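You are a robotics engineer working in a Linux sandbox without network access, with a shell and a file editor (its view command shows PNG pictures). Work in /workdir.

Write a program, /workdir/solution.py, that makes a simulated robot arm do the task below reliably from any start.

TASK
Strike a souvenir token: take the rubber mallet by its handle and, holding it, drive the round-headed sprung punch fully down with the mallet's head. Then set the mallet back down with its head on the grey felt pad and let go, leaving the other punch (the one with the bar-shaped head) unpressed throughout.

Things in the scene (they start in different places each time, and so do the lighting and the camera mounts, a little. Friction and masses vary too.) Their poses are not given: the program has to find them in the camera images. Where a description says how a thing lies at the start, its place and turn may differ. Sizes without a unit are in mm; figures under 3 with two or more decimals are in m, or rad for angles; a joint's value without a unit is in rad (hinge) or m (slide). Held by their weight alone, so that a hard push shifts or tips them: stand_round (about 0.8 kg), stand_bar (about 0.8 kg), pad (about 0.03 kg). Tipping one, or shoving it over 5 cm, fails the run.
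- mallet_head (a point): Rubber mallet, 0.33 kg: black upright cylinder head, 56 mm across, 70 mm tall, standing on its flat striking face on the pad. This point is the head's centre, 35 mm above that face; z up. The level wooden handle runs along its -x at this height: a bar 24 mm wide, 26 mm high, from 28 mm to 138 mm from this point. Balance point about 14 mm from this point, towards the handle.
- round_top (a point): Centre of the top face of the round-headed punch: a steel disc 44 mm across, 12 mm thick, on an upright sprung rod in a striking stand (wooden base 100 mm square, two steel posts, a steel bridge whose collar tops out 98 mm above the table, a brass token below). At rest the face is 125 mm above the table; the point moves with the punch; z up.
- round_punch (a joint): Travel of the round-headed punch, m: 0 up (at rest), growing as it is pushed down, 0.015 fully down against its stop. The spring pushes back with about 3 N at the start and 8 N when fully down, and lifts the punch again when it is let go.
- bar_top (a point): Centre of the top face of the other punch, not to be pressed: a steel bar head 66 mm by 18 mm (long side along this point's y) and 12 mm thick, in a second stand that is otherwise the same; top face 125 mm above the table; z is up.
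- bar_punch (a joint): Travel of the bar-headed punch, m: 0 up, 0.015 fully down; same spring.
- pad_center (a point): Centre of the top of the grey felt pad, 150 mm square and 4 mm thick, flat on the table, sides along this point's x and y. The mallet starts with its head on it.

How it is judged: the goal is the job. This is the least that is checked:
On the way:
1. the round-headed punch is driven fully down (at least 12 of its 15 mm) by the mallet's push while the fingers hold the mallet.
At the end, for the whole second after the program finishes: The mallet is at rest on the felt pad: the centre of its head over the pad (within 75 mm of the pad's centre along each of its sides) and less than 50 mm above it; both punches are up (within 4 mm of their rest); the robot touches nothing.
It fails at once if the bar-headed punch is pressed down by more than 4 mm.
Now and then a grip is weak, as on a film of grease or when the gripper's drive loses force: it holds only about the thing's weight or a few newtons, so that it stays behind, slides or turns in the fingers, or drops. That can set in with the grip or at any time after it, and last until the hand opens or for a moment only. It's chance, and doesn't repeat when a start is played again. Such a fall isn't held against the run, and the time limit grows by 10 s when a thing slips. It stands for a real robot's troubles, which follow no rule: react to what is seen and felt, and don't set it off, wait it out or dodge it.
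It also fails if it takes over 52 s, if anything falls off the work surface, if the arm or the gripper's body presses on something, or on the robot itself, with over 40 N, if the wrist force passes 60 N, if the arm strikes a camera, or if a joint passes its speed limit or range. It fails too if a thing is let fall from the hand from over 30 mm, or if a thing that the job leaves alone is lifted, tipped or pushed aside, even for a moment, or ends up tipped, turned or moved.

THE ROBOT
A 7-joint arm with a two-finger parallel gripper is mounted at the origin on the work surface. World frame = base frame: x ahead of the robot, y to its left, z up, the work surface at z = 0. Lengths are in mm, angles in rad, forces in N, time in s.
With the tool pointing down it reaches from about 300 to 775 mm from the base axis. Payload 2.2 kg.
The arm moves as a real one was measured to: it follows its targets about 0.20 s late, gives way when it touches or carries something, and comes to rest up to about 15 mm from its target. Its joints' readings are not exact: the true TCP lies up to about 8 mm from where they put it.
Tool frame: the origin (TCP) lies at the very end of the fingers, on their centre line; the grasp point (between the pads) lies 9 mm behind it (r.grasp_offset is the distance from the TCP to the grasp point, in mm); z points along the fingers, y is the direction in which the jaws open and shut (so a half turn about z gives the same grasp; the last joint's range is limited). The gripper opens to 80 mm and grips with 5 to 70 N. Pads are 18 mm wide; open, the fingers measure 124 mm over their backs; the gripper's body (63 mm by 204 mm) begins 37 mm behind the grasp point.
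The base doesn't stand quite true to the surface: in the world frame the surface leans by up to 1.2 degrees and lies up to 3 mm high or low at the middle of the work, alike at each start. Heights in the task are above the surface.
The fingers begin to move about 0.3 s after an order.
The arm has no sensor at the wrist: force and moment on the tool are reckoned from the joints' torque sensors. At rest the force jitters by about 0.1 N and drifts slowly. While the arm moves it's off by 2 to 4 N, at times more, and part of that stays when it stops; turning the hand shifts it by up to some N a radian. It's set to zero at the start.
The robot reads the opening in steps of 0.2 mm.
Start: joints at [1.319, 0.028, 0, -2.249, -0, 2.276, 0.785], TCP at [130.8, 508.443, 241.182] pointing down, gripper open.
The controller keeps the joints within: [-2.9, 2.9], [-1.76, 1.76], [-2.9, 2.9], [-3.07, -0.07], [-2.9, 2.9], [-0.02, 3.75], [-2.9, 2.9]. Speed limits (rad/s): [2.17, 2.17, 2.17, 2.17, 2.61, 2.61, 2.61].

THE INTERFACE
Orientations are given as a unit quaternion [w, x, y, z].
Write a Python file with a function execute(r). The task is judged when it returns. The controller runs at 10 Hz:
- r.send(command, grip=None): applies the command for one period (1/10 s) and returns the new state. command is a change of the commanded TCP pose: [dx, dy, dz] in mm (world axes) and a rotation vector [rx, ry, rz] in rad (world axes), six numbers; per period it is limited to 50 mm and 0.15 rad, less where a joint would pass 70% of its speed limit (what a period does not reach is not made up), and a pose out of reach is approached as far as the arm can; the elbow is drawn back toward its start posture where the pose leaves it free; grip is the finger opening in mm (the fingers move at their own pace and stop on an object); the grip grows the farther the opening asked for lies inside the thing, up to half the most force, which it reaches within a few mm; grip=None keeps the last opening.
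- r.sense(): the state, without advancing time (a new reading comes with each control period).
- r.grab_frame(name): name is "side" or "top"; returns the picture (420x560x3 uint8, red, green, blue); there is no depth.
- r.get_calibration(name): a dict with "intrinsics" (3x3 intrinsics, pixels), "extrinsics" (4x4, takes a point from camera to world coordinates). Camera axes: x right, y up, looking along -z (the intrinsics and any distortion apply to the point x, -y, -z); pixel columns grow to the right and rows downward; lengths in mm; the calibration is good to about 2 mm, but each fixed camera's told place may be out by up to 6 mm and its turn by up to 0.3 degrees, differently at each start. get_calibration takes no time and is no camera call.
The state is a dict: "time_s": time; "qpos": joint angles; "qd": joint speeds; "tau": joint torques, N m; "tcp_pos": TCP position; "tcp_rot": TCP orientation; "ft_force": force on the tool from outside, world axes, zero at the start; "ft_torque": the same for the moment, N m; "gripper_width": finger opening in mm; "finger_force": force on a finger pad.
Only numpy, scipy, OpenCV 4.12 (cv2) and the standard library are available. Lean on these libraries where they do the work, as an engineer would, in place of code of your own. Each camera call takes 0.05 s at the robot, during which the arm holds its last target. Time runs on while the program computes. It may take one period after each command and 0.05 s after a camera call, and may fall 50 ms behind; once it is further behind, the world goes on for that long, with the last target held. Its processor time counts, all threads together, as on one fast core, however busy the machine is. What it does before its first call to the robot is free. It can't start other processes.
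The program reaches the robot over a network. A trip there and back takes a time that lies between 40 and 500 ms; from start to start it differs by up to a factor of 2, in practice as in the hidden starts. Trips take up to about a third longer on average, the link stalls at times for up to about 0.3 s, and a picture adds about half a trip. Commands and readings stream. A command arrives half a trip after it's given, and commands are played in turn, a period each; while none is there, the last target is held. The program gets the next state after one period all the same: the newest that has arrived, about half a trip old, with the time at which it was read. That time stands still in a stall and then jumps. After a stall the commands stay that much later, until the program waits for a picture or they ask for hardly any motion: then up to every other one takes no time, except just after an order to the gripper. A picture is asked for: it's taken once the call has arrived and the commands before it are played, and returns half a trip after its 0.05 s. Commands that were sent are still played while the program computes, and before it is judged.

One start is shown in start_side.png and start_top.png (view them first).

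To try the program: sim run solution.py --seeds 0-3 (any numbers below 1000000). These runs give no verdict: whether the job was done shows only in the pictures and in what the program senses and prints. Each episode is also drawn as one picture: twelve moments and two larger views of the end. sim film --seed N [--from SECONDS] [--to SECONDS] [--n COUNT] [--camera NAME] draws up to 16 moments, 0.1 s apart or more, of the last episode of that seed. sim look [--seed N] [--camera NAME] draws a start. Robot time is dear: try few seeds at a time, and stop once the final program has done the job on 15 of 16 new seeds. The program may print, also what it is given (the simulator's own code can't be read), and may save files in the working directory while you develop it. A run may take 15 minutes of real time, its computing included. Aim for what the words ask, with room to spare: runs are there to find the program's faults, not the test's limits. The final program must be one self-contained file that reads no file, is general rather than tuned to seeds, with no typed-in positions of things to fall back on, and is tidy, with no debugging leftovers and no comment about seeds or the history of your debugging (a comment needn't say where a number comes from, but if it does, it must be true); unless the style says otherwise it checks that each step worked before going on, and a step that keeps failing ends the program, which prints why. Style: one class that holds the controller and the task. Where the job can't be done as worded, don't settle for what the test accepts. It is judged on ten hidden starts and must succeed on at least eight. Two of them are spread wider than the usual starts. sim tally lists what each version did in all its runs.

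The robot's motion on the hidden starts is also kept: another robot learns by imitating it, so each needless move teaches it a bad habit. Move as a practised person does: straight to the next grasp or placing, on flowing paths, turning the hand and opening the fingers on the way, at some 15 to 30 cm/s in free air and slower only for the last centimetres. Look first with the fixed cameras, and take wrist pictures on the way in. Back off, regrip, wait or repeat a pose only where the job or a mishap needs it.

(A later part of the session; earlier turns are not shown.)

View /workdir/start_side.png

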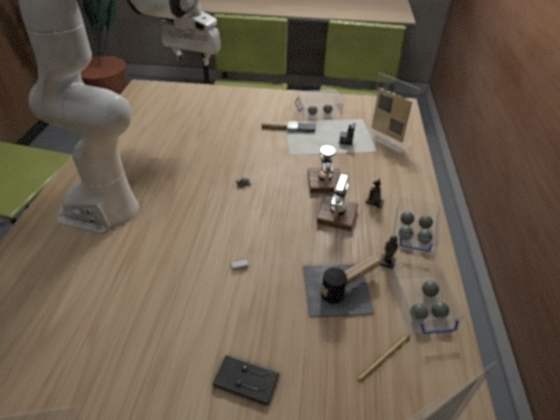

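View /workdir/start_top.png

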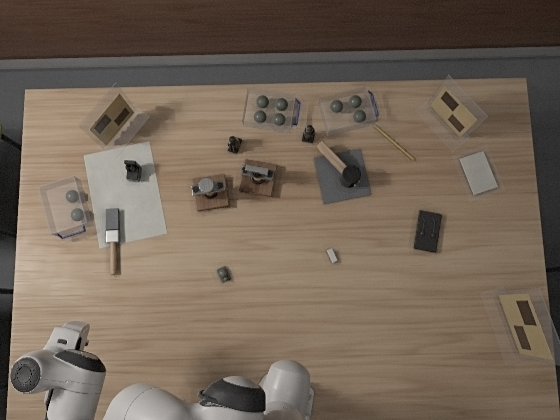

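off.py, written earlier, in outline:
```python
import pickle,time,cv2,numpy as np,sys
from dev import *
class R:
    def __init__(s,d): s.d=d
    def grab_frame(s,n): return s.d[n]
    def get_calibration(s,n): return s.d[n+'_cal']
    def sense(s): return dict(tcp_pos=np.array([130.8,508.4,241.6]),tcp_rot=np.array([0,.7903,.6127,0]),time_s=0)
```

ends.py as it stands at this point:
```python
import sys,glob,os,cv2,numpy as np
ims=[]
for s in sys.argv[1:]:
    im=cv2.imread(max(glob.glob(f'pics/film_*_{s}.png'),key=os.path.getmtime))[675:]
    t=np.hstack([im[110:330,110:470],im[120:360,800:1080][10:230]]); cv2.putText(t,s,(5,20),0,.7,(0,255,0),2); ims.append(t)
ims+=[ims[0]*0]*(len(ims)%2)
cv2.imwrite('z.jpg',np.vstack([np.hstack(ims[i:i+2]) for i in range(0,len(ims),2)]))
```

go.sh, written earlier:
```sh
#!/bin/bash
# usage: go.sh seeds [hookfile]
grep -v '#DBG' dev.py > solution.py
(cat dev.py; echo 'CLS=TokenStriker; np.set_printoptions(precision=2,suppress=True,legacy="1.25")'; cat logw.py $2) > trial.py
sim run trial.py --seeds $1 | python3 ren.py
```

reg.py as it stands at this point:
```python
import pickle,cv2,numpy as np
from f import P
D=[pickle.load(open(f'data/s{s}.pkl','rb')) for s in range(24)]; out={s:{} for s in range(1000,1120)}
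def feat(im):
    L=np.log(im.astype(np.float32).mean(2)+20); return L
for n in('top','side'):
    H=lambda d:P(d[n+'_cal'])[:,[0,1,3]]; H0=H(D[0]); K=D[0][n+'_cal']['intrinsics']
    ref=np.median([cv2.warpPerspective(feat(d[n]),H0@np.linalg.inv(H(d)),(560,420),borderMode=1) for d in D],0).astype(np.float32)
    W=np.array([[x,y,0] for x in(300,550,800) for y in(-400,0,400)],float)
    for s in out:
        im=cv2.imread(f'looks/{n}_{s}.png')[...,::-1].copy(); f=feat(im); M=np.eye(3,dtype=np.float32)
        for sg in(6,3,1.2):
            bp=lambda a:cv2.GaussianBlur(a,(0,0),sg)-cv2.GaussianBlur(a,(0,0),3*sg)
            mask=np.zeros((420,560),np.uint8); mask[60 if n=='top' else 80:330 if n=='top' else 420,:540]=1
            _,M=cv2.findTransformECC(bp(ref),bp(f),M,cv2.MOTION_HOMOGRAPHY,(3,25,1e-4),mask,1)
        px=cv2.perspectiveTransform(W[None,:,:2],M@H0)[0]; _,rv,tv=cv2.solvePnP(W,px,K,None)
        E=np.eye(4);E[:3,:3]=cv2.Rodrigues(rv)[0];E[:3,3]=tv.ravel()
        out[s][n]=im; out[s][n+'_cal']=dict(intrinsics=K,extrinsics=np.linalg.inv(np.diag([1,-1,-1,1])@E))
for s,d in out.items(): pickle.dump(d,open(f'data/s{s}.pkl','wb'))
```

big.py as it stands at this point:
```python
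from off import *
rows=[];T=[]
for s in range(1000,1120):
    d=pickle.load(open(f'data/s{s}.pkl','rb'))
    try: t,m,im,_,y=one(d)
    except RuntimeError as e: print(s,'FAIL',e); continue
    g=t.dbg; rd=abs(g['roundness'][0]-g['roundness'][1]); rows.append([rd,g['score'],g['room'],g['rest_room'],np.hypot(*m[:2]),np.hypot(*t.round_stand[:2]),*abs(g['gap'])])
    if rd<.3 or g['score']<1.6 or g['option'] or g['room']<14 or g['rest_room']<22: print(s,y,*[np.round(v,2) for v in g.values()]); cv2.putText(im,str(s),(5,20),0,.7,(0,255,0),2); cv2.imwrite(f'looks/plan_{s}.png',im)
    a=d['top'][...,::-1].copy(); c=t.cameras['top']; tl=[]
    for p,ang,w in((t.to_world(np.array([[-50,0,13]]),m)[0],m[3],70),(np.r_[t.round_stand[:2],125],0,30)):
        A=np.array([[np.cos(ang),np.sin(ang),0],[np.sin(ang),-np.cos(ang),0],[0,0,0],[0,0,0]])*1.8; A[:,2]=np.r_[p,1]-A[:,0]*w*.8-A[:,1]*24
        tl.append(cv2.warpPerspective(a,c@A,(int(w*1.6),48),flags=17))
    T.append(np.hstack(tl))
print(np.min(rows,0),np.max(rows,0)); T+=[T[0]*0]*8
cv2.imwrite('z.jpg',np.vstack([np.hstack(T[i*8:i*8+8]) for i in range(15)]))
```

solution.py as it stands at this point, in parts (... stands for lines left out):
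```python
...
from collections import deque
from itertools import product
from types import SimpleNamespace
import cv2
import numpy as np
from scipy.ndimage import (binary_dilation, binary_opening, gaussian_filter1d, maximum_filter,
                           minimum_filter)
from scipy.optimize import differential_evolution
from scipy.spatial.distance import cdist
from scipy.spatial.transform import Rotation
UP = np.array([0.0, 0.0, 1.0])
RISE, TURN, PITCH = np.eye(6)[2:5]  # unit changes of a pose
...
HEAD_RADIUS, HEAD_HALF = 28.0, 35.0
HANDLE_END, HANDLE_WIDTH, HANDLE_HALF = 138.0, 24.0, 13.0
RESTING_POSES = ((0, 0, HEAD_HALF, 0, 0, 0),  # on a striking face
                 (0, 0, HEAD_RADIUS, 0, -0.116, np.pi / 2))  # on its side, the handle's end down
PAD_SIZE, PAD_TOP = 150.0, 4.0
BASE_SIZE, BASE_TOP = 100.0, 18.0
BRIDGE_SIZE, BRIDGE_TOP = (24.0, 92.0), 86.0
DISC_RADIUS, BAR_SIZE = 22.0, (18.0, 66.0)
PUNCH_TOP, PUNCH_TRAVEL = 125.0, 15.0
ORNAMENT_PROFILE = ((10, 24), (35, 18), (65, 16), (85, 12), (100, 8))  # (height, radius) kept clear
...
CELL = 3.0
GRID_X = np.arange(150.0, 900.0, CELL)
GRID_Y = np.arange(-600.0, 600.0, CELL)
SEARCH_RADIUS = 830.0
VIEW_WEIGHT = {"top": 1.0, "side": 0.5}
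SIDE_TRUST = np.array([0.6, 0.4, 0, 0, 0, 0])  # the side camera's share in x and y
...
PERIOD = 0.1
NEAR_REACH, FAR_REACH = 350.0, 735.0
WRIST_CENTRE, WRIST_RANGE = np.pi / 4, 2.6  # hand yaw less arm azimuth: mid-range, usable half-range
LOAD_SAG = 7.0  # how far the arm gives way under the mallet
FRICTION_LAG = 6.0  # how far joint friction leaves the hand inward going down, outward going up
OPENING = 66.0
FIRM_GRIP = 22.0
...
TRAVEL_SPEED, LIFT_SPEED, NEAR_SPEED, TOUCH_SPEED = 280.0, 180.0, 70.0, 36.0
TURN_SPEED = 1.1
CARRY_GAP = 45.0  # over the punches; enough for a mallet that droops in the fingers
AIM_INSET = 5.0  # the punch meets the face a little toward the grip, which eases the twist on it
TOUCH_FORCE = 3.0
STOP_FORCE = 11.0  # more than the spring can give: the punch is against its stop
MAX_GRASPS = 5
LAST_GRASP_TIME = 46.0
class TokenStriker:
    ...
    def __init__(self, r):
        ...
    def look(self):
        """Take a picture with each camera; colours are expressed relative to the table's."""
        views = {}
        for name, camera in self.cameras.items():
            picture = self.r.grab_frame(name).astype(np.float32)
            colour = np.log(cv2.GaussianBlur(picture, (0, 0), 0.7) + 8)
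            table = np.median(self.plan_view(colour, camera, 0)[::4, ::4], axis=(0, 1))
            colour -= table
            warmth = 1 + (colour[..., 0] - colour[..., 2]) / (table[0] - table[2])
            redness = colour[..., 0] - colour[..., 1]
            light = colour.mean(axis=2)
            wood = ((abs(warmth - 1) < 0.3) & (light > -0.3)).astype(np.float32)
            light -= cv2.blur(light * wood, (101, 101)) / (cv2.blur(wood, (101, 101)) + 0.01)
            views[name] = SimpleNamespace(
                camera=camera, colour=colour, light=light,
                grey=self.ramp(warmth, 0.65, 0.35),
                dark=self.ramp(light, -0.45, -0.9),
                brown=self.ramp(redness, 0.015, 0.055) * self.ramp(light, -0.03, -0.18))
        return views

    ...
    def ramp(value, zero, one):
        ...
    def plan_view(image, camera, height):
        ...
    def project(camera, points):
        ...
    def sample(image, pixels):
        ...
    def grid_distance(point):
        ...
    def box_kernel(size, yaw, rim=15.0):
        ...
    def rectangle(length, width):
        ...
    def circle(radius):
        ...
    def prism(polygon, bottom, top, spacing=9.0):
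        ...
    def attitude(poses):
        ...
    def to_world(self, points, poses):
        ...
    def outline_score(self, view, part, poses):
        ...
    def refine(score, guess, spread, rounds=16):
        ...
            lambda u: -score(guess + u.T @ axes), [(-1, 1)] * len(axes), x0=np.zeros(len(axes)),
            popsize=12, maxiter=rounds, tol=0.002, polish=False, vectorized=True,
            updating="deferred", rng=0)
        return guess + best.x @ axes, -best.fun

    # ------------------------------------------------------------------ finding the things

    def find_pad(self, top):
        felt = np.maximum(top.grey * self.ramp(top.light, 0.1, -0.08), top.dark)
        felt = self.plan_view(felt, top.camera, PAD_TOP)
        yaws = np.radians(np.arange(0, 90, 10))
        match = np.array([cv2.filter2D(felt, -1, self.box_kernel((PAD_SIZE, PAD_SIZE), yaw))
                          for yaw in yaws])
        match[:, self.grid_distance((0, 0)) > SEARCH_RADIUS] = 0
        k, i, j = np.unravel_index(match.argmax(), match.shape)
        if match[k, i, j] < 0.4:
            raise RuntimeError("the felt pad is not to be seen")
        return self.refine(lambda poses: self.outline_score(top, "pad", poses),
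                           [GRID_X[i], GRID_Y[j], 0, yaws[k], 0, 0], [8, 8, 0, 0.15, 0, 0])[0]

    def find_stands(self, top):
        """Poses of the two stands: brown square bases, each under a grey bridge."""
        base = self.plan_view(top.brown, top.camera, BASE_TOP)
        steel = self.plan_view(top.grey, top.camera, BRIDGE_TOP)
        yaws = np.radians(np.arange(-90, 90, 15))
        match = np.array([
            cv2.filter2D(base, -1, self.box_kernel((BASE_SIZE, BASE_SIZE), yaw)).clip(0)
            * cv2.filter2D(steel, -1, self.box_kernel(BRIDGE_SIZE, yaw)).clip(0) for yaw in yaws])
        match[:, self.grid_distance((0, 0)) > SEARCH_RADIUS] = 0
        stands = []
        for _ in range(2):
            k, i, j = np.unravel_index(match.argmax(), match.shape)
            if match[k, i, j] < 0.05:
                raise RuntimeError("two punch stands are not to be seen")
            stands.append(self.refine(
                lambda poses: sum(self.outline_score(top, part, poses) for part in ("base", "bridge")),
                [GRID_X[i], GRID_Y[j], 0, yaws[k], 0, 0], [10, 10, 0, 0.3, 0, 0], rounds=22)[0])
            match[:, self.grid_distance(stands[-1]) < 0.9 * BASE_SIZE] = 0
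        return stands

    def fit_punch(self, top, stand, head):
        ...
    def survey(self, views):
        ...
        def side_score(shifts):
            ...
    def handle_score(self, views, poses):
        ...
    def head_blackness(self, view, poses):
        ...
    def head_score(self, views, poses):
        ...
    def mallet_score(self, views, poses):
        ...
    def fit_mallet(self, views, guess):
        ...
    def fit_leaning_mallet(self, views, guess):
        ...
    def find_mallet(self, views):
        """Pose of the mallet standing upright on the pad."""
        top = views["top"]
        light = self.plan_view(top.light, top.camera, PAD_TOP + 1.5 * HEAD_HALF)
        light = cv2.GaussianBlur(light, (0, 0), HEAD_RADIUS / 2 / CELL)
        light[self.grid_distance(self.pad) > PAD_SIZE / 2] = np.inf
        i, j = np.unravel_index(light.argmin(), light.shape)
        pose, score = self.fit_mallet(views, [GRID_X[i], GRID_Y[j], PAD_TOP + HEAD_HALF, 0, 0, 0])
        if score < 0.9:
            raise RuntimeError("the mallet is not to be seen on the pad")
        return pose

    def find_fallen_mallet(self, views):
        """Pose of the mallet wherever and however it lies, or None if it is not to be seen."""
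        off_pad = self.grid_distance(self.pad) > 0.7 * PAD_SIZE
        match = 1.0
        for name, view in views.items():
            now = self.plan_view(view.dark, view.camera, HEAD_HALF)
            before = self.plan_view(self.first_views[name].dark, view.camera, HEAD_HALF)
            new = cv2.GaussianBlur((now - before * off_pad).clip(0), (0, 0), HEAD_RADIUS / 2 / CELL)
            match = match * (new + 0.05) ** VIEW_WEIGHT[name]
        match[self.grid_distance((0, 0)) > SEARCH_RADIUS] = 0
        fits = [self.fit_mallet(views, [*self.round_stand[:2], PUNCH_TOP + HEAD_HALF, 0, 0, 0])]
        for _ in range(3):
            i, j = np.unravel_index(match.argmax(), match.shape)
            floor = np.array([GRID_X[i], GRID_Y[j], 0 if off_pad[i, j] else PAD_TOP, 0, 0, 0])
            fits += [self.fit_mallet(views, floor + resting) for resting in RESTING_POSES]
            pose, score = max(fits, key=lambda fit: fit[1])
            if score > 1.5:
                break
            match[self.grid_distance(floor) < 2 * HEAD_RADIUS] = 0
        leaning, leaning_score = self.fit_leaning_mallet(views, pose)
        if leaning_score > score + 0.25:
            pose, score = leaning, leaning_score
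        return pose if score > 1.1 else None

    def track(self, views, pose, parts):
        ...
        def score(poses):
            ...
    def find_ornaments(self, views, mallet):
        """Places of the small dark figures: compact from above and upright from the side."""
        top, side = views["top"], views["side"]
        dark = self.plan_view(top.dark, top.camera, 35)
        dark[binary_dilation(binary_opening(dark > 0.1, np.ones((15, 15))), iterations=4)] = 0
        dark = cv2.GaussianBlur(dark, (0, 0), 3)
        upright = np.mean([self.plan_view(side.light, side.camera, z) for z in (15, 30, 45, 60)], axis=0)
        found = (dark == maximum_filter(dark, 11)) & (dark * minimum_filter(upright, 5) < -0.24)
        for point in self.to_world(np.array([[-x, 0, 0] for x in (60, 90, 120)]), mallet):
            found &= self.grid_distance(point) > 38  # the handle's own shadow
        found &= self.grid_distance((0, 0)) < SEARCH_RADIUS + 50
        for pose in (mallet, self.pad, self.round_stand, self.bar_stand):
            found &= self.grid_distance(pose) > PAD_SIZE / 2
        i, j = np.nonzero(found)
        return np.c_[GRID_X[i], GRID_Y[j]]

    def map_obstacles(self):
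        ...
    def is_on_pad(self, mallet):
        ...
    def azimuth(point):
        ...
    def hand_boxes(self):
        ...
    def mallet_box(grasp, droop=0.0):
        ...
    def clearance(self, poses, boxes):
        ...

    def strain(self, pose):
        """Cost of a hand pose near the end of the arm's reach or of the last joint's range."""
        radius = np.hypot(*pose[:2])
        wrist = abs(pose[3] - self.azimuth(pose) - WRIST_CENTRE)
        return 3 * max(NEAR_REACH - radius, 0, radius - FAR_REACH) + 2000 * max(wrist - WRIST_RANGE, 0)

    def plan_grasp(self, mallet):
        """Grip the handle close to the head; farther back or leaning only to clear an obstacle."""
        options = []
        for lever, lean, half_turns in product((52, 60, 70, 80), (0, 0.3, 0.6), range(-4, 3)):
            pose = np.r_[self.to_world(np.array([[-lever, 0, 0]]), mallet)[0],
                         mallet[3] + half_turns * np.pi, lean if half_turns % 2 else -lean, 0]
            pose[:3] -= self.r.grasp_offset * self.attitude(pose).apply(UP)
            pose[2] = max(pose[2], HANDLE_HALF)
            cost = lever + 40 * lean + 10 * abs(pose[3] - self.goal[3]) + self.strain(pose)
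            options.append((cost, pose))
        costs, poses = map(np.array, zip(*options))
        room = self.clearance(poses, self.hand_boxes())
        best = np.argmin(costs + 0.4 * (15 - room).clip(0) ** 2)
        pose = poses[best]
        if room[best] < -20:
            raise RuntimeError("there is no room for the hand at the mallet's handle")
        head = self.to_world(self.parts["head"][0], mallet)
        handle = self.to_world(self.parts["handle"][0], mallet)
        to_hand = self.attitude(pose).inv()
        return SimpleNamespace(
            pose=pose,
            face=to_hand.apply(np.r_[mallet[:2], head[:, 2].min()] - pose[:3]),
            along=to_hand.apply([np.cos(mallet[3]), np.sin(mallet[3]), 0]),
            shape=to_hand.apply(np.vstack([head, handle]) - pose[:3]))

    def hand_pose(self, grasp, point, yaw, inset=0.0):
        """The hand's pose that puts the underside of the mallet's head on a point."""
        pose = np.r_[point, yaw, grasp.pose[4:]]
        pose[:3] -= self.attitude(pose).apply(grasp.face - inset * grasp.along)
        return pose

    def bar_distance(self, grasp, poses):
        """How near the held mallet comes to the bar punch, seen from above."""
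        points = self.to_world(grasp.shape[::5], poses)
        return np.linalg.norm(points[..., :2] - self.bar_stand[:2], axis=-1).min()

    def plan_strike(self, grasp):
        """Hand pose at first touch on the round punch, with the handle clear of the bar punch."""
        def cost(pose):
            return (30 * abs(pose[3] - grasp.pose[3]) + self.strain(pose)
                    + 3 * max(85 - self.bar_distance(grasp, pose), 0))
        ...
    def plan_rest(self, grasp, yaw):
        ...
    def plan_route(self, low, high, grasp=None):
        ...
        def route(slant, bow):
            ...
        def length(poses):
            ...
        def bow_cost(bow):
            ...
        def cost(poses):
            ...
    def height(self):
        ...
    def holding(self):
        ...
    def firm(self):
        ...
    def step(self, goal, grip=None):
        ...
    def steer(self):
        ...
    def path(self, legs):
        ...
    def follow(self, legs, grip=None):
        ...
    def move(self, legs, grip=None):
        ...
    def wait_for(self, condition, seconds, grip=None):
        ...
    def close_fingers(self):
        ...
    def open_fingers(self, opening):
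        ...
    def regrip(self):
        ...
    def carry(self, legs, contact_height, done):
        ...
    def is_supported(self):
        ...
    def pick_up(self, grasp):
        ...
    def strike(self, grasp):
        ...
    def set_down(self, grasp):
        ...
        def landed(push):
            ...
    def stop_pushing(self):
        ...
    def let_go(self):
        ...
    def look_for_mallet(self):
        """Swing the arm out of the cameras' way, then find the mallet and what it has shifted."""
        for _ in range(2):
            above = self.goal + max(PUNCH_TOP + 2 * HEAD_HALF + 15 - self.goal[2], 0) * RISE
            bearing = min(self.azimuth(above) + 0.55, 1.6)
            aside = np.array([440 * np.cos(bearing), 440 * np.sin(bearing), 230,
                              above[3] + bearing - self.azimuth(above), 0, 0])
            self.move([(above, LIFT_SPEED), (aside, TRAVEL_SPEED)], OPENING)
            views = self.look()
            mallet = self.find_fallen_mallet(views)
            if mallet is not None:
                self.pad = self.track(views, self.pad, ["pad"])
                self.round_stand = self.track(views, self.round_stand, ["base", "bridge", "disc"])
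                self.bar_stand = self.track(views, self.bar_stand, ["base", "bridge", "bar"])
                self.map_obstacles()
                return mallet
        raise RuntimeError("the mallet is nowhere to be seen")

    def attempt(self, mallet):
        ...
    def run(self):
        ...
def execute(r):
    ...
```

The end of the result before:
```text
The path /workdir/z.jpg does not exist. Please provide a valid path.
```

```bash
cd /workdir; python3 - <<'E'
s=open('reg.py').read()
s=s.replace("        for sg in(6,3,1.2):","""        b0=lambda a:cv2.GaussianBlur(a,(0,0),3)-cv2.GaussianBlur(a,(0,0),9)
        M[:2,2]=np.array(cv2.minMaxLoc(cv2.matchTemplate(b0(f),b0(ref)[35:-35,35:-35],cv2.TM_CCOEFF_NORMED))[3])-35
        for sg in(4,2.5,1.2):""").replace("            _,M=cv2.findTransformECC(bp(ref),bp(f),M,cv2.MOTION_HOMOGRAPHY,(3,25,1e-4),mask,1)","""            try: _,M=cv2.findTransformECC(bp(ref),bp(f),M.copy(),cv2.MOTION_HOMOGRAPHY,(3,25,1e-4),mask,1)
            except cv2.error: print('ecc',n,s,sg)""")
open('reg.py','w').write(s)
E
python3 reg.py && python3 big.py
```

View /workdir/z.jpg

```text
ecc top 1058 1.2
1003 [0.84 0.   0.  ] [-1.22  3.2 ] [-0.31  0.27] 1.95 8.46 8.46 0 29.84
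1006 [2.39 0.   0.  ] [-1.38  3.13] [-0.27  0.21] 1.91 -10.74 -10.74 0 21.99
1007 [1.7 0.  0. ] [-3.9   0.92] [ 0.23 -0.32] 1.56 150.0 150.0 0 58.15
1014 [-0.12  0.    0.3 ] [-3.36  3.6 ] [-0.29  0.3 ] 2.31 6.17 6.17 0 28.09
1031 FAIL the felt pad is not to be seen
1081 [-0.15  0.    0.  ] [-5.13  1.65] [ 0.31 -0.31] 1.5 150.0 150.0 0 123.19
1119 [ 0.09  0.   -0.6 ] [-1.64  0.71] [-0.27  0.28] 2.08 -6.14 -22.34 11 39.28
[  0.37   1.5  -10.74  21.99 443.22 448.68   0.02   0.  ] [  0.68   2.36 150.   150.   717.48 707.85   9.04   6.89]
```

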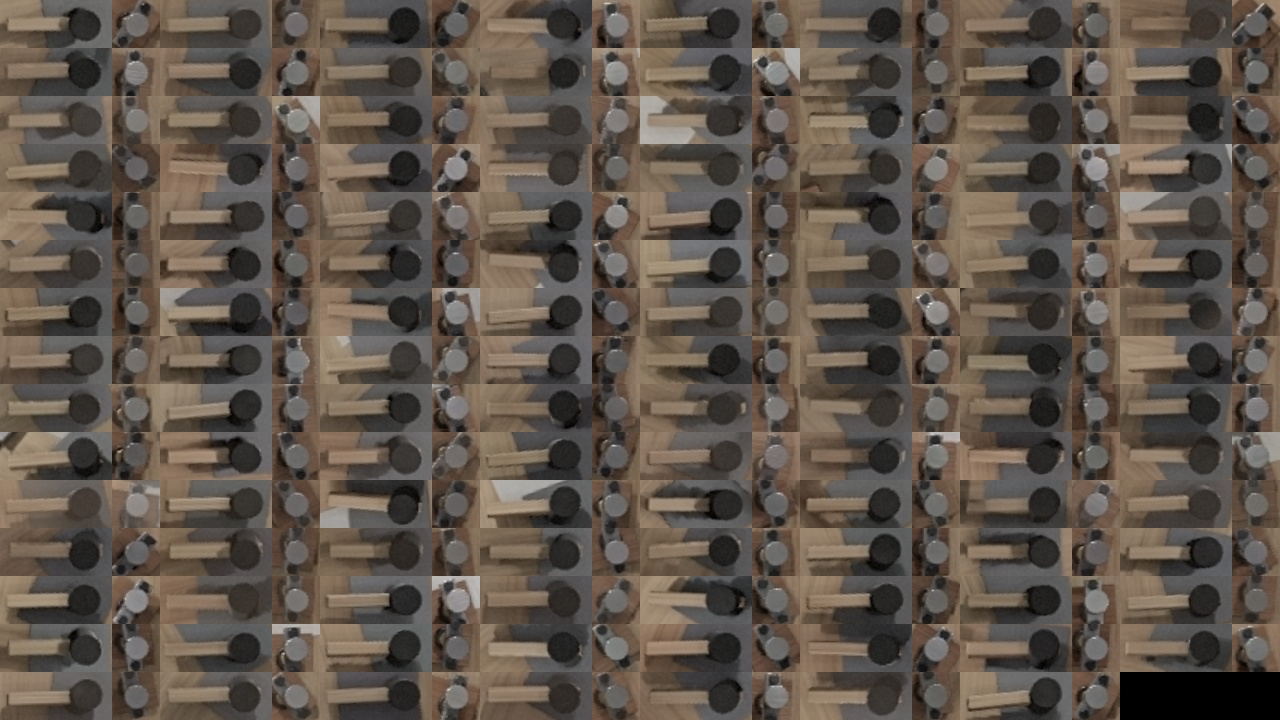

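```bash
cd /workdir; python3 - <<'E'
from off import *
d=pickle.load(open('data/s1031.pkl','rb')); t=TokenStriker(R(d)); v=t.look()['top']
g=lambda a:cv2.cvtColor(np.clip(a*255,0,255).astype(np.uint8),8)[60:340,20:540]
ims=[cv2.imread(f'looks/plan_{s}.png') for s in(1003,1006,1014,1119)]+[d['top'][60:340,20:540,::-1],g(v.grey)]
cv2.imwrite('z.jpg',np.vstack([np.hstack(ims[i:i+2]) for i in(0,2,4)]))
E
```

View /workdir/z.jpg

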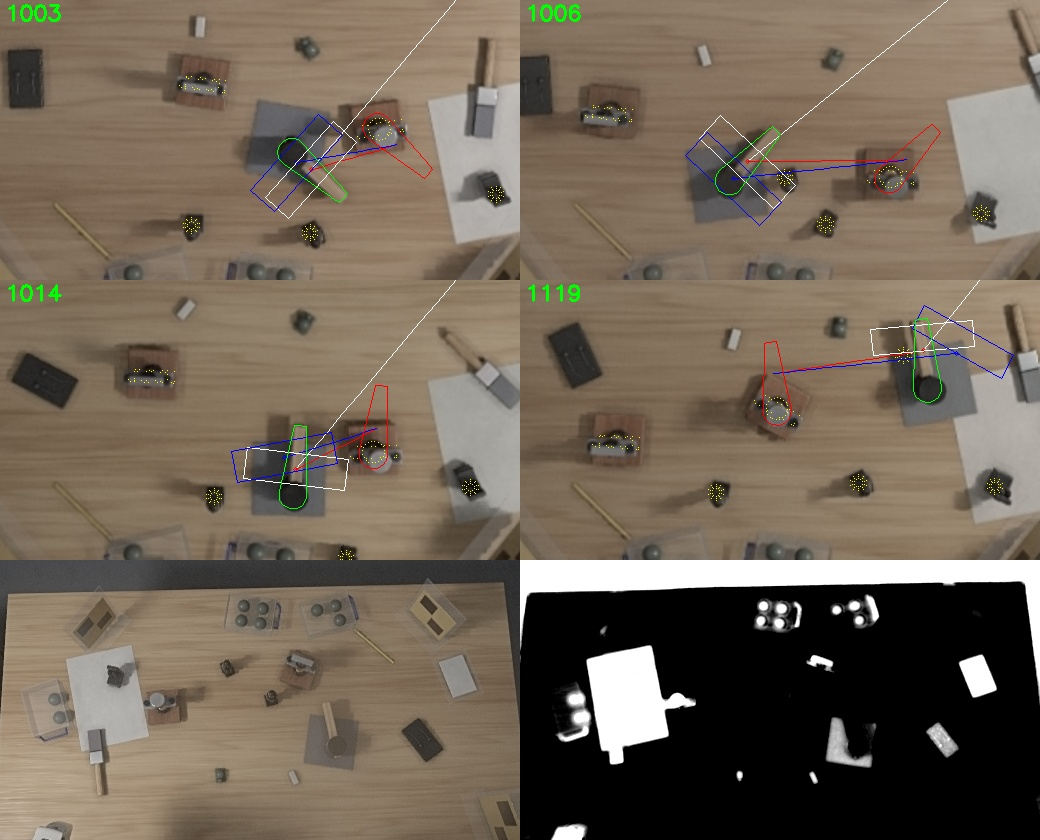

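```bash
cd /workdir; python3 - <<'E'
s=open('dev.py').read()
def rep(a,b):
    global s
    assert a in s,a
    s=s.replace(a,b)
def cut(a,b,new):
    global s
    i=s.index(a); j=s.index(b,i); s=s[:i]+new+s[j:]
rep('self.ramp(warmth, 0.65, 0.35)','self.ramp(warmth, 0.78, 0.48)')
rep('match[k, i, j] < 0.4','match[k, i, j] < 0.3'); rep('match[k, i, j] < 0.05','match[k, i, j] < 0.03')
rep('upright = np.mean([self.plan_view(side.light, side.camera, z) for z in (15, 30, 45, 60)], axis=0)','upright = np.max([self.plan_view(side.light, side.camera, z) for z in (5, 22, 39, 56)], axis=0)')
rep('minimum_filter(upright, 5) < -0.24','minimum_filter(upright, 5) < -0.2')
rep('''            raise RuntimeError("the felt pad is not to be seen")
''','''            raise RuntimeError("the felt pad is not to be seen")
        self.mt = [match[k, i, j], match[k, i, j] - match[:, self.grid_distance((GRID_X[i], GRID_Y[j])) > 110].max()]  #DBG
''')
rep('''            match[:, self.grid_distance(stands[-1]) < 0.9 * BASE_SIZE] = 0
''','''            last = match[k, i, j]  #DBG
            match[:, self.grid_distance(stands[-1]) < 0.9 * BASE_SIZE] = 0
        self.mt += [last, last / match.max()]  #DBG
''')
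cut('    def plan_grasp','    def hand_pose','''    def plan_grasp(self, mallet):
        """Grip the handle square and close to the head, unless an obstacle is in the hand's way.

        Then the grip moves back, leans away from the head or goes a little askew; the closing
        fingers square the mallet up to a hand that is askew.
        """
        half_turns = min(range(-4, 3), key=lambda n: 10 * abs(mallet[3] + n * np.pi - self.goal[3])
                         + self.strain(mallet + n * np.pi * TURN))

        def hand(lever, lean, skew):
            pose = np.r_[self.to_world(np.array([[-lever, 0, 0]]), mallet)[0],
                         mallet[3] + half_turns * np.pi + skew[0], lean if half_turns % 2 else -lean, skew[1]]
            pose[:3] -= self.r.grasp_offset * self.attitude(pose).apply(UP)
            pose[2] = max(pose[2], HANDLE_HALF)
            return pose

        skews = [(yaw, 0) for yaw in (0, -0.15, 0.15, -0.3, 0.3)] + [(0, -0.22), (0, 0.22)]
        options = list(product((52, 60, 70, 80), (0, 0.3, 0.6), skews))
        poses = np.array([hand(*option) for option in options])
        costs = [lever + 40 * lean + 100 * np.hypot(*skew) for lever, lean, skew in options]
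        room = self.clearance(poses, self.hand_boxes())
        best = np.argmin(costs + 0.4 * (15 - room).clip(0) ** 2)
        self.dbg.update(room=room[best], room0=room[0], option=best)  #DBG
        if room[best] < -20:
            raise RuntimeError("there is no room for the hand at the mallet's handle")
        squared = hand(*options[best][:2], (0, 0))
        to_hand = self.attitude(squared).inv()
        head = self.to_world(self.parts["head"][0], mallet)
        handle = self.to_world(self.parts["handle"][0], mallet)
        return SimpleNamespace(
            pose=poses[best],
            face=to_hand.apply(np.r_[mallet[:2], head[:, 2].min()] - squared[:3]),
            along=to_hand.apply([np.cos(mallet[3]), np.sin(mallet[3]), 0]),
            shape=to_hand.apply(np.vstack([head, handle]) - squared[:3]))

''')
rep('np.r_[point, yaw, grasp.pose[4:]]','np.r_[point, yaw, grasp.pose[4], 0]')
open('dev.py','w').write(s)
b=open('big.py').read().replace("*abs(g['gap'])","*t.mt").replace("if rd<.3 or","if t.mt[1]<.2 or t.mt[3]<2 or rd<.3 or").replace("print(s,y,","print(s,y,np.array(t.mt),").replace('range(1000,1120)','[*range(24),*range(1000,1120)]')
open('big.py','w').write(b)
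E
python3 big.py
```

```text
1003 [0.84 0.   0.  ] [ 0.89  0.43  0.37 14.04] [-1.38  3.15] [-0.31  0.27] 1.92 7.93 7.93 0 28.57
1006 [2.08 0.   0.  ] [0.85 0.4  0.3  7.55] [-1.35  2.74] [-0.27  0.21] 1.91 7.74 -9.69 3 19.02
1007 [1.7 0.  0. ] [0.8  0.4  0.25 4.91] [-3.65  1.08] [ 0.23 -0.32] 1.56 150.0 150.0 0 60.9
1014 [-0.26  0.    0.6 ] [0.85 0.44 0.32 3.9 ] [-3.36  3.6 ] [-0.29  0.3 ] 2.31 17.52 5.94 1 32.89
1031 [0.18 0.   0.  ] [0.55 0.15 0.21 5.94] [-3.19 -1.99] [ 0.17 -0.32] 1.25 125.68 125.68 0 35.52
1081 [-0.15  0.    0.  ] [0.6  0.24 0.1  4.14] [-5.06  1.54] [ 0.33 -0.31] 1.5 150.0 150.0 0 122.5
1085 [0.69 0.   0.  ] [ 0.76  0.16  0.26 23.38] [-3.63  1.87] [ 0.26 -0.27] 2.34 150.0 150.0 0 88.19
[  0.36   1.25   7.74  19.02 443.28 425.95   0.55   0.15   0.1    2.16] [  0.68   2.34 150.   150.   717.66 721.83   0.94   0.51   0.43  50.24]
```

```bash
cd /workdir; python3 - <<'E'
s=open('dev.py').read()
i=s.index('        k, i, j = np.unravel_index(match.argmax(), match.shape)\n        if match[k, i, j] < 0.3'); j=s.index('    def find_stands')
s=s[:i]+'''        fits = []
        for _ in range(3):
            k, i, j = np.unravel_index(match.argmax(), match.shape)
            pose, outline = self.refine(lambda poses: self.outline_score(top, "pad", poses),
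                                        [GRID_X[i], GRID_Y[j], 0, yaws[k], 0, 0], [8, 8, 0, 0.15, 0, 0])
            fits.append((pose, match[k, i, j] + 2 * outline))
            match[:, self.grid_distance(pose) < 0.7 * PAD_SIZE] = 0
        pose, score = max(fits, key=lambda fit: fit[1])
        self.mt = [score, score - sorted(f[1] for f in fits)[1]]  #DBG
        if score < 0.7:
            raise RuntimeError("the felt pad is not to be seen")
        return pose

'''+s[j:]
s=s.replace('    def find_pad(self, top):\n','    def find_pad(self, top):\n        """Pose of the pad: a grey square, darker than the table."""\n')
s=s.replace('0.4 * (15 - room)','0.4 * (18 - room)').replace('if score < 0.9:','if score < 0.8:')
s=s.replace('def find_fallen_mallet(self, views):','def find_fallen_mallet(self, views, least_score):').replace('score > 1.25 else','score > least_score else').replace('''        for _ in range(2):
            above =''','''        for least_score in (1.3, 1.0):
            above =''').replace('self.find_fallen_mallet(views)','self.find_fallen_mallet(views, least_score)')
open('dev.py','w').write(s)
E
python3 big.py; for s in 1003 1006 1031; do ./go.sh $s | grep -v 'drawn\|^$\| run$'; done; sed -i 's/return 24.3/return 25.5/; s/s.at+9/s.at+4/' hook.py; ./go.sh 17-23 hook.py | grep -v 'drawn\|track'; python3 ends.py 1003 1006 1031 17 18 19 20 21 22 23
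```

View /workdir/z.jpg

```text
1003 [0.84 0.   0.  ] [ 1.77  0.81  0.37 14.04] [-1.38  3.15] [-0.31  0.27] 1.92 21.69 7.93 6 28.57
1006 [2.08 0.   0.  ] [1.67 0.8  0.3  7.55] [-1.35  2.74] [-0.27  0.21] 1.91 7.74 -9.69 3 19.02
1007 [1.7 0.  0. ] [1.67 0.83 0.25 4.91] [-3.65  1.08] [ 0.23 -0.32] 1.56 150.0 150.0 0 60.9
1014 [-0.26  0.    0.6 ] [1.74 0.79 0.32 3.9 ] [-3.36  3.6 ] [-0.29  0.3 ] 2.31 17.52 5.94 1 32.89
1031 [0.18 0.   0.  ] [1.14 0.38 0.21 5.94] [-3.19 -1.99] [ 0.17 -0.32] 1.25 125.68 125.68 0 35.52
1081 [-0.15  0.    0.  ] [1.25 0.49 0.1  4.14] [-5.06  1.54] [ 0.33 -0.31] 1.5 150.0 150.0 0 122.5
[  0.36   1.25   7.74  19.02 443.28 425.95   1.14   0.38   0.1    2.16] [  0.68   2.34 150.   150.   717.66 721.83   1.86   0.99   0.43  50.24]
seed 1003: ran (15.17 s, 0.5 s of it while the program computed)
  peaks: {'wrist_N': 12.54, 'joint_speed': 0.29}
  printed:
    grasp [-2.5 -1.7 -1.8] 27.722 30 1.7
    press 3.6 20.2 13.4 [-1.2  0.3]
    rest [-0.5  0.4 -0.1]
    black 0.7 [-8.74  2.44] [-0.31  0.26] 1.94 21.42 7.62 6 28.56
    DONE
seed 1006: ran (17.47 s, 0.52 s of it while the program computed)
  peaks: {'wrist_N': 14.22, 'joint_speed': 0.39}
  printed:
    grasp [-2.1 -1.3 -1.4] 27.555 29 -0.9
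    press 3.5 17.8 12.5 [-2.3  0.2]
    rest [ 0.3  0.4 -0.2]
    black 0.69 [1.38 1.86] [-0.28  0.21] 1.93 5.35 -12.4 3 20.63
    DONE
seed 1031: ran (18.33 s, 0.49 s of it while the program computed)
  peaks: {'wrist_N': 14.19, 'joint_speed': 0.31}
  printed:
    grasp [-3.1  0.9 -0.7] 24.549 33 2.2
    press 2.7 19.9 13.0 [0.9 2.3]
    rest [ 0.8  0.8 -1.6]
    black 0.75 [-1.    2.19] [ 0.17 -0.32] 1.25 125.06 125.06 0 35.35
    DONE
seed 17: ran (27.88 s, 1.45 s of it while the program computed)
  peaks: {'wrist_N': 20.08, 'joint_speed': 0.42}
  printed:
    grasp [-2.5  1.4 -0.3] 24.549 33 2.5
    LOOSEN 8.5167 [640.18 -95.22 191.33]
    The mallet slipped out of the fingers.
    fits [([490.49, 212.51, 160.0, 0.12, 0.0, 0.0], 0.87), ([555.45, 82.22, 35.0, 1.74, 0.0, 0.0], 1.9), ([555.51, 90.89, 28.0, 3.18, -0.12, 1.57], 1.23), ([556.36, 82.35, 33.65, 1.74, -0.03, -0.08], 1.94)]
    grasp [-2.1 -1.  -2.9] 24.715999999999998 33 2.3
    press 5.9 21.6 14.5 [-1.   2.1]
    rest [1.3 2.  1.2]
    black 0.79 [ 4.54 -5.27] [-0.25  0.19] 1.79 30.75 30.75 0 111.58
    DONE
    WEAK [(9.1, 0), (9.2, 0), (9.3, 0), (9.4, 0), (9.5, 0), (9.6, 0)]
seed 18: ran (27.27 s, 1.49 s of it while the program computed)
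  peaks: {'wrist_N': 11.75, 'joint_speed': 0.36}
  printed:
    grasp [-3.5  1.6 -0.3] 25.551 32 3.0
    LOOSEN 6.7833 [ 482.83 -289.53   30.45]
    The mallet slipped out of the fingers.
    fits [([597.82, 358.44, 160.0, 2.39, 0.0, 0.0], 0.83), ([514.79, -160.81, 35.0, 0.49, 0.0, 0.0], 2.17), ([511.26, -172.9, 28.0, 3.01, -0.12, 1.57], 1.47), ([516.13, -161.58, 32.74, 0.48, 0.01, -0.11], 2.21)]
    grasp [-2.1  0.4 -2.9] 25.384 32 1.0
    press 6.6 20.0 12.1 [-0.2  1.4]
    rest [1.4 0.9 2.1]
    black 0.74 [-4.09  6.84] [-0.22  0.19] 2.07 150.0 150.0 0 150.0
    DONE
    WEAK [(7.7, 1), (7.8, 0), (7.9, 0), (8.0, 0)]
seed 19: ran (24.84 s, 1.52 s of it while the program computed)
  peaks: {'wrist_N': 15.55, 'joint_speed': 0.42}
  printed:
    grasp [-1.2 -2.1 -2.8] 23.881 33 1.1
    LOOSEN 5.1167 [519.   230.96  32.96]
    The mallet slipped out of the fingers.
    fits [([392.72, -206.06, 160.0, 0.4, 0.0, 0.0], 0.84), ([490.4, 261.88, 39.0, 2.19, 0.0, 0.0], 1.96), ([485.36, 249.38, 32.0, 2.52, -0.12, 1.57], 1.25), ([489.64, 259.61, 42.47, 2.2, 0.02, -0.06], 2.01)]
    grasp [-1.5 -1.  -2.9] 23.881 35 -0.1
    press -1.1 15.7 12.4 [-1.2 -0. ]
    rest [ 0.9 -1.   1.8]
    black 0.83 [-2.63 -6.89] [ 0.27 -0.33] 1.92 144.06 144.06 0 84.4
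    DONE
    WEAK [(5.6, 0), (5.7, 0), (5.8, 0), (5.9, 0), (6.0, 0), (6.1, 0)]
seed 20: ran (28.88 s, 1.53 s of it while the program computed)
  peaks: {'wrist_N': 13.5, 'joint_speed': 0.54}
  printed:
    grasp [-2.8  1.4  1.3] 23.881 35 2.9
    LOOSEN 9.7917 [343.92 266.54 201.16]
    The mallet slipped out of the fingers.
    fits [([391.35, 323.22, 160.0, 0.7, 0.0, 0.0], 1.01), ([259.55, 292.46, 35.0, 5.1, 0.0, 0.0], 1.73), ([261.47, 295.23, 28.0, -1.18, -0.12, 1.57], 2.12), ([262.05, 296.79, 24.18, 5.13, 0.17, 1.64], 2.19)]
    grasp [-2.5 -1.4 -3.7] 26.886999999999997 33 0.3
    press -2.7 20.9 11.8 [-1.9 -0.7]
    rest [-0.4  2.   5.1]
    black 0.74 [3.09 3.66] [ 0.35 -0.28] 1.69 27.55 27.55 0 150.0
    DONE
    WEAK [(10.3, 0), (10.4, 1), (10.5, 1), (10.6, 1), (10.7, 3), (10.8, 4)]
seed 21: ran (27.27 s, 1.55 s of it while the program computed)
  peaks: {'wrist_N': 16.12, 'joint_speed': 0.36}
  printed:
    grasp [-2.7  1.4 -0.2] 24.549 33 2.7
    press 3.2 21.5 11.9 [-0.8  0.4]
    LOOSEN 11.7417 [538.44   0.77 191.36]
    The mallet slipped out of the fingers.
    fits [([584.47, 120.41, 160.0, 0.48, 0.0, 0.0], 0.77), ([533.29, -167.68, 35.0, 0.55, 0.0, 0.0], 1.99), ([533.87, -179.48, 28.0, -0.01, -0.12, 1.57], 1.26), ([534.53, -167.86, 33.93, 0.53, -0.06, -0.07], 2.05)]
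    grasp [-1.8  0.4 -2.9] 24.883 33 0.6
    rest [0.2 0.7 1.5]
    black 0.42 [-11.43 -10.14] [-0.24  0.33] 2.09 150.0 150.0 0 150.0
    DONE
    WEAK [(12.1, 17), (12.2, 0), (12.3, 0), (12.4, 0), (12.5, 0), (12.6, 0), (12.7, 0)]
seed 22: ran (25.96 s, 1.45 s of it while the program computed)
  peaks: {'wrist_N': 16.59, 'joint_speed': 0.7}
  printed:
    grasp [-1.8  0.3 -0.3] 23.881 35 5.2
    LOOSEN 6.0583 [ 483.05 -154.07   30.45]
    The mallet slipped out of the fingers.
    fits [([553.52, 63.12, 160.0, 5.58, 0.0, 0.0], 0.97), ([529.33, -154.84, 39.0, 5.95, 0.0, 0.0], 2.12), ([527.49, -165.12, 32.0, 5.84, -0.12, 1.57], 1.52), ([530.79, -156.32, 41.3, 5.95, -0.12, -0.02], 2.16)]
    grasp [-1.4 -1.3 -3. ] 23.881 35 1.5
    The grip is weak: taking a fresh hold.
    press 4.4 27.0 14.3 [-2.7 -1.4]
    rest [-0.2  2.   4.1]
    black 0.66 [-4.19  7.79] [-0.34  0.3 ] 1.95 150.0 150.0 0 78.81
    DONE
    WEAK [(6.8, 0), (6.9, 0), (7.0, 0), (7.1, 0), (7.2, 0), (7.3, 0), (7.4, 0), (14.3, 21)]
seed 23: ran (18.54 s, 0.51 s of it while the program computed)
  peaks: {'wrist_N': 15.36, 'joint_speed': 0.26}
  printed:
    grasp [-2.4 -1.8 -2.1] 24.381999999999998 33 1.3
    LOOSEN 7.625 [497.56 265.93 158.14]
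    The grip is weak: taking a fresh hold.
    press -1.0 16.5 14.6 [-5.1 -3.4]
    rest [-1.1  0.4 -5.1]
    black 0.86 [-8.19  3.79] [ 0.28 -0.26] 2.02 15.89 15.89 0 37.49
    DONE
    WEAK [(8.1, 9)]
7 run
```

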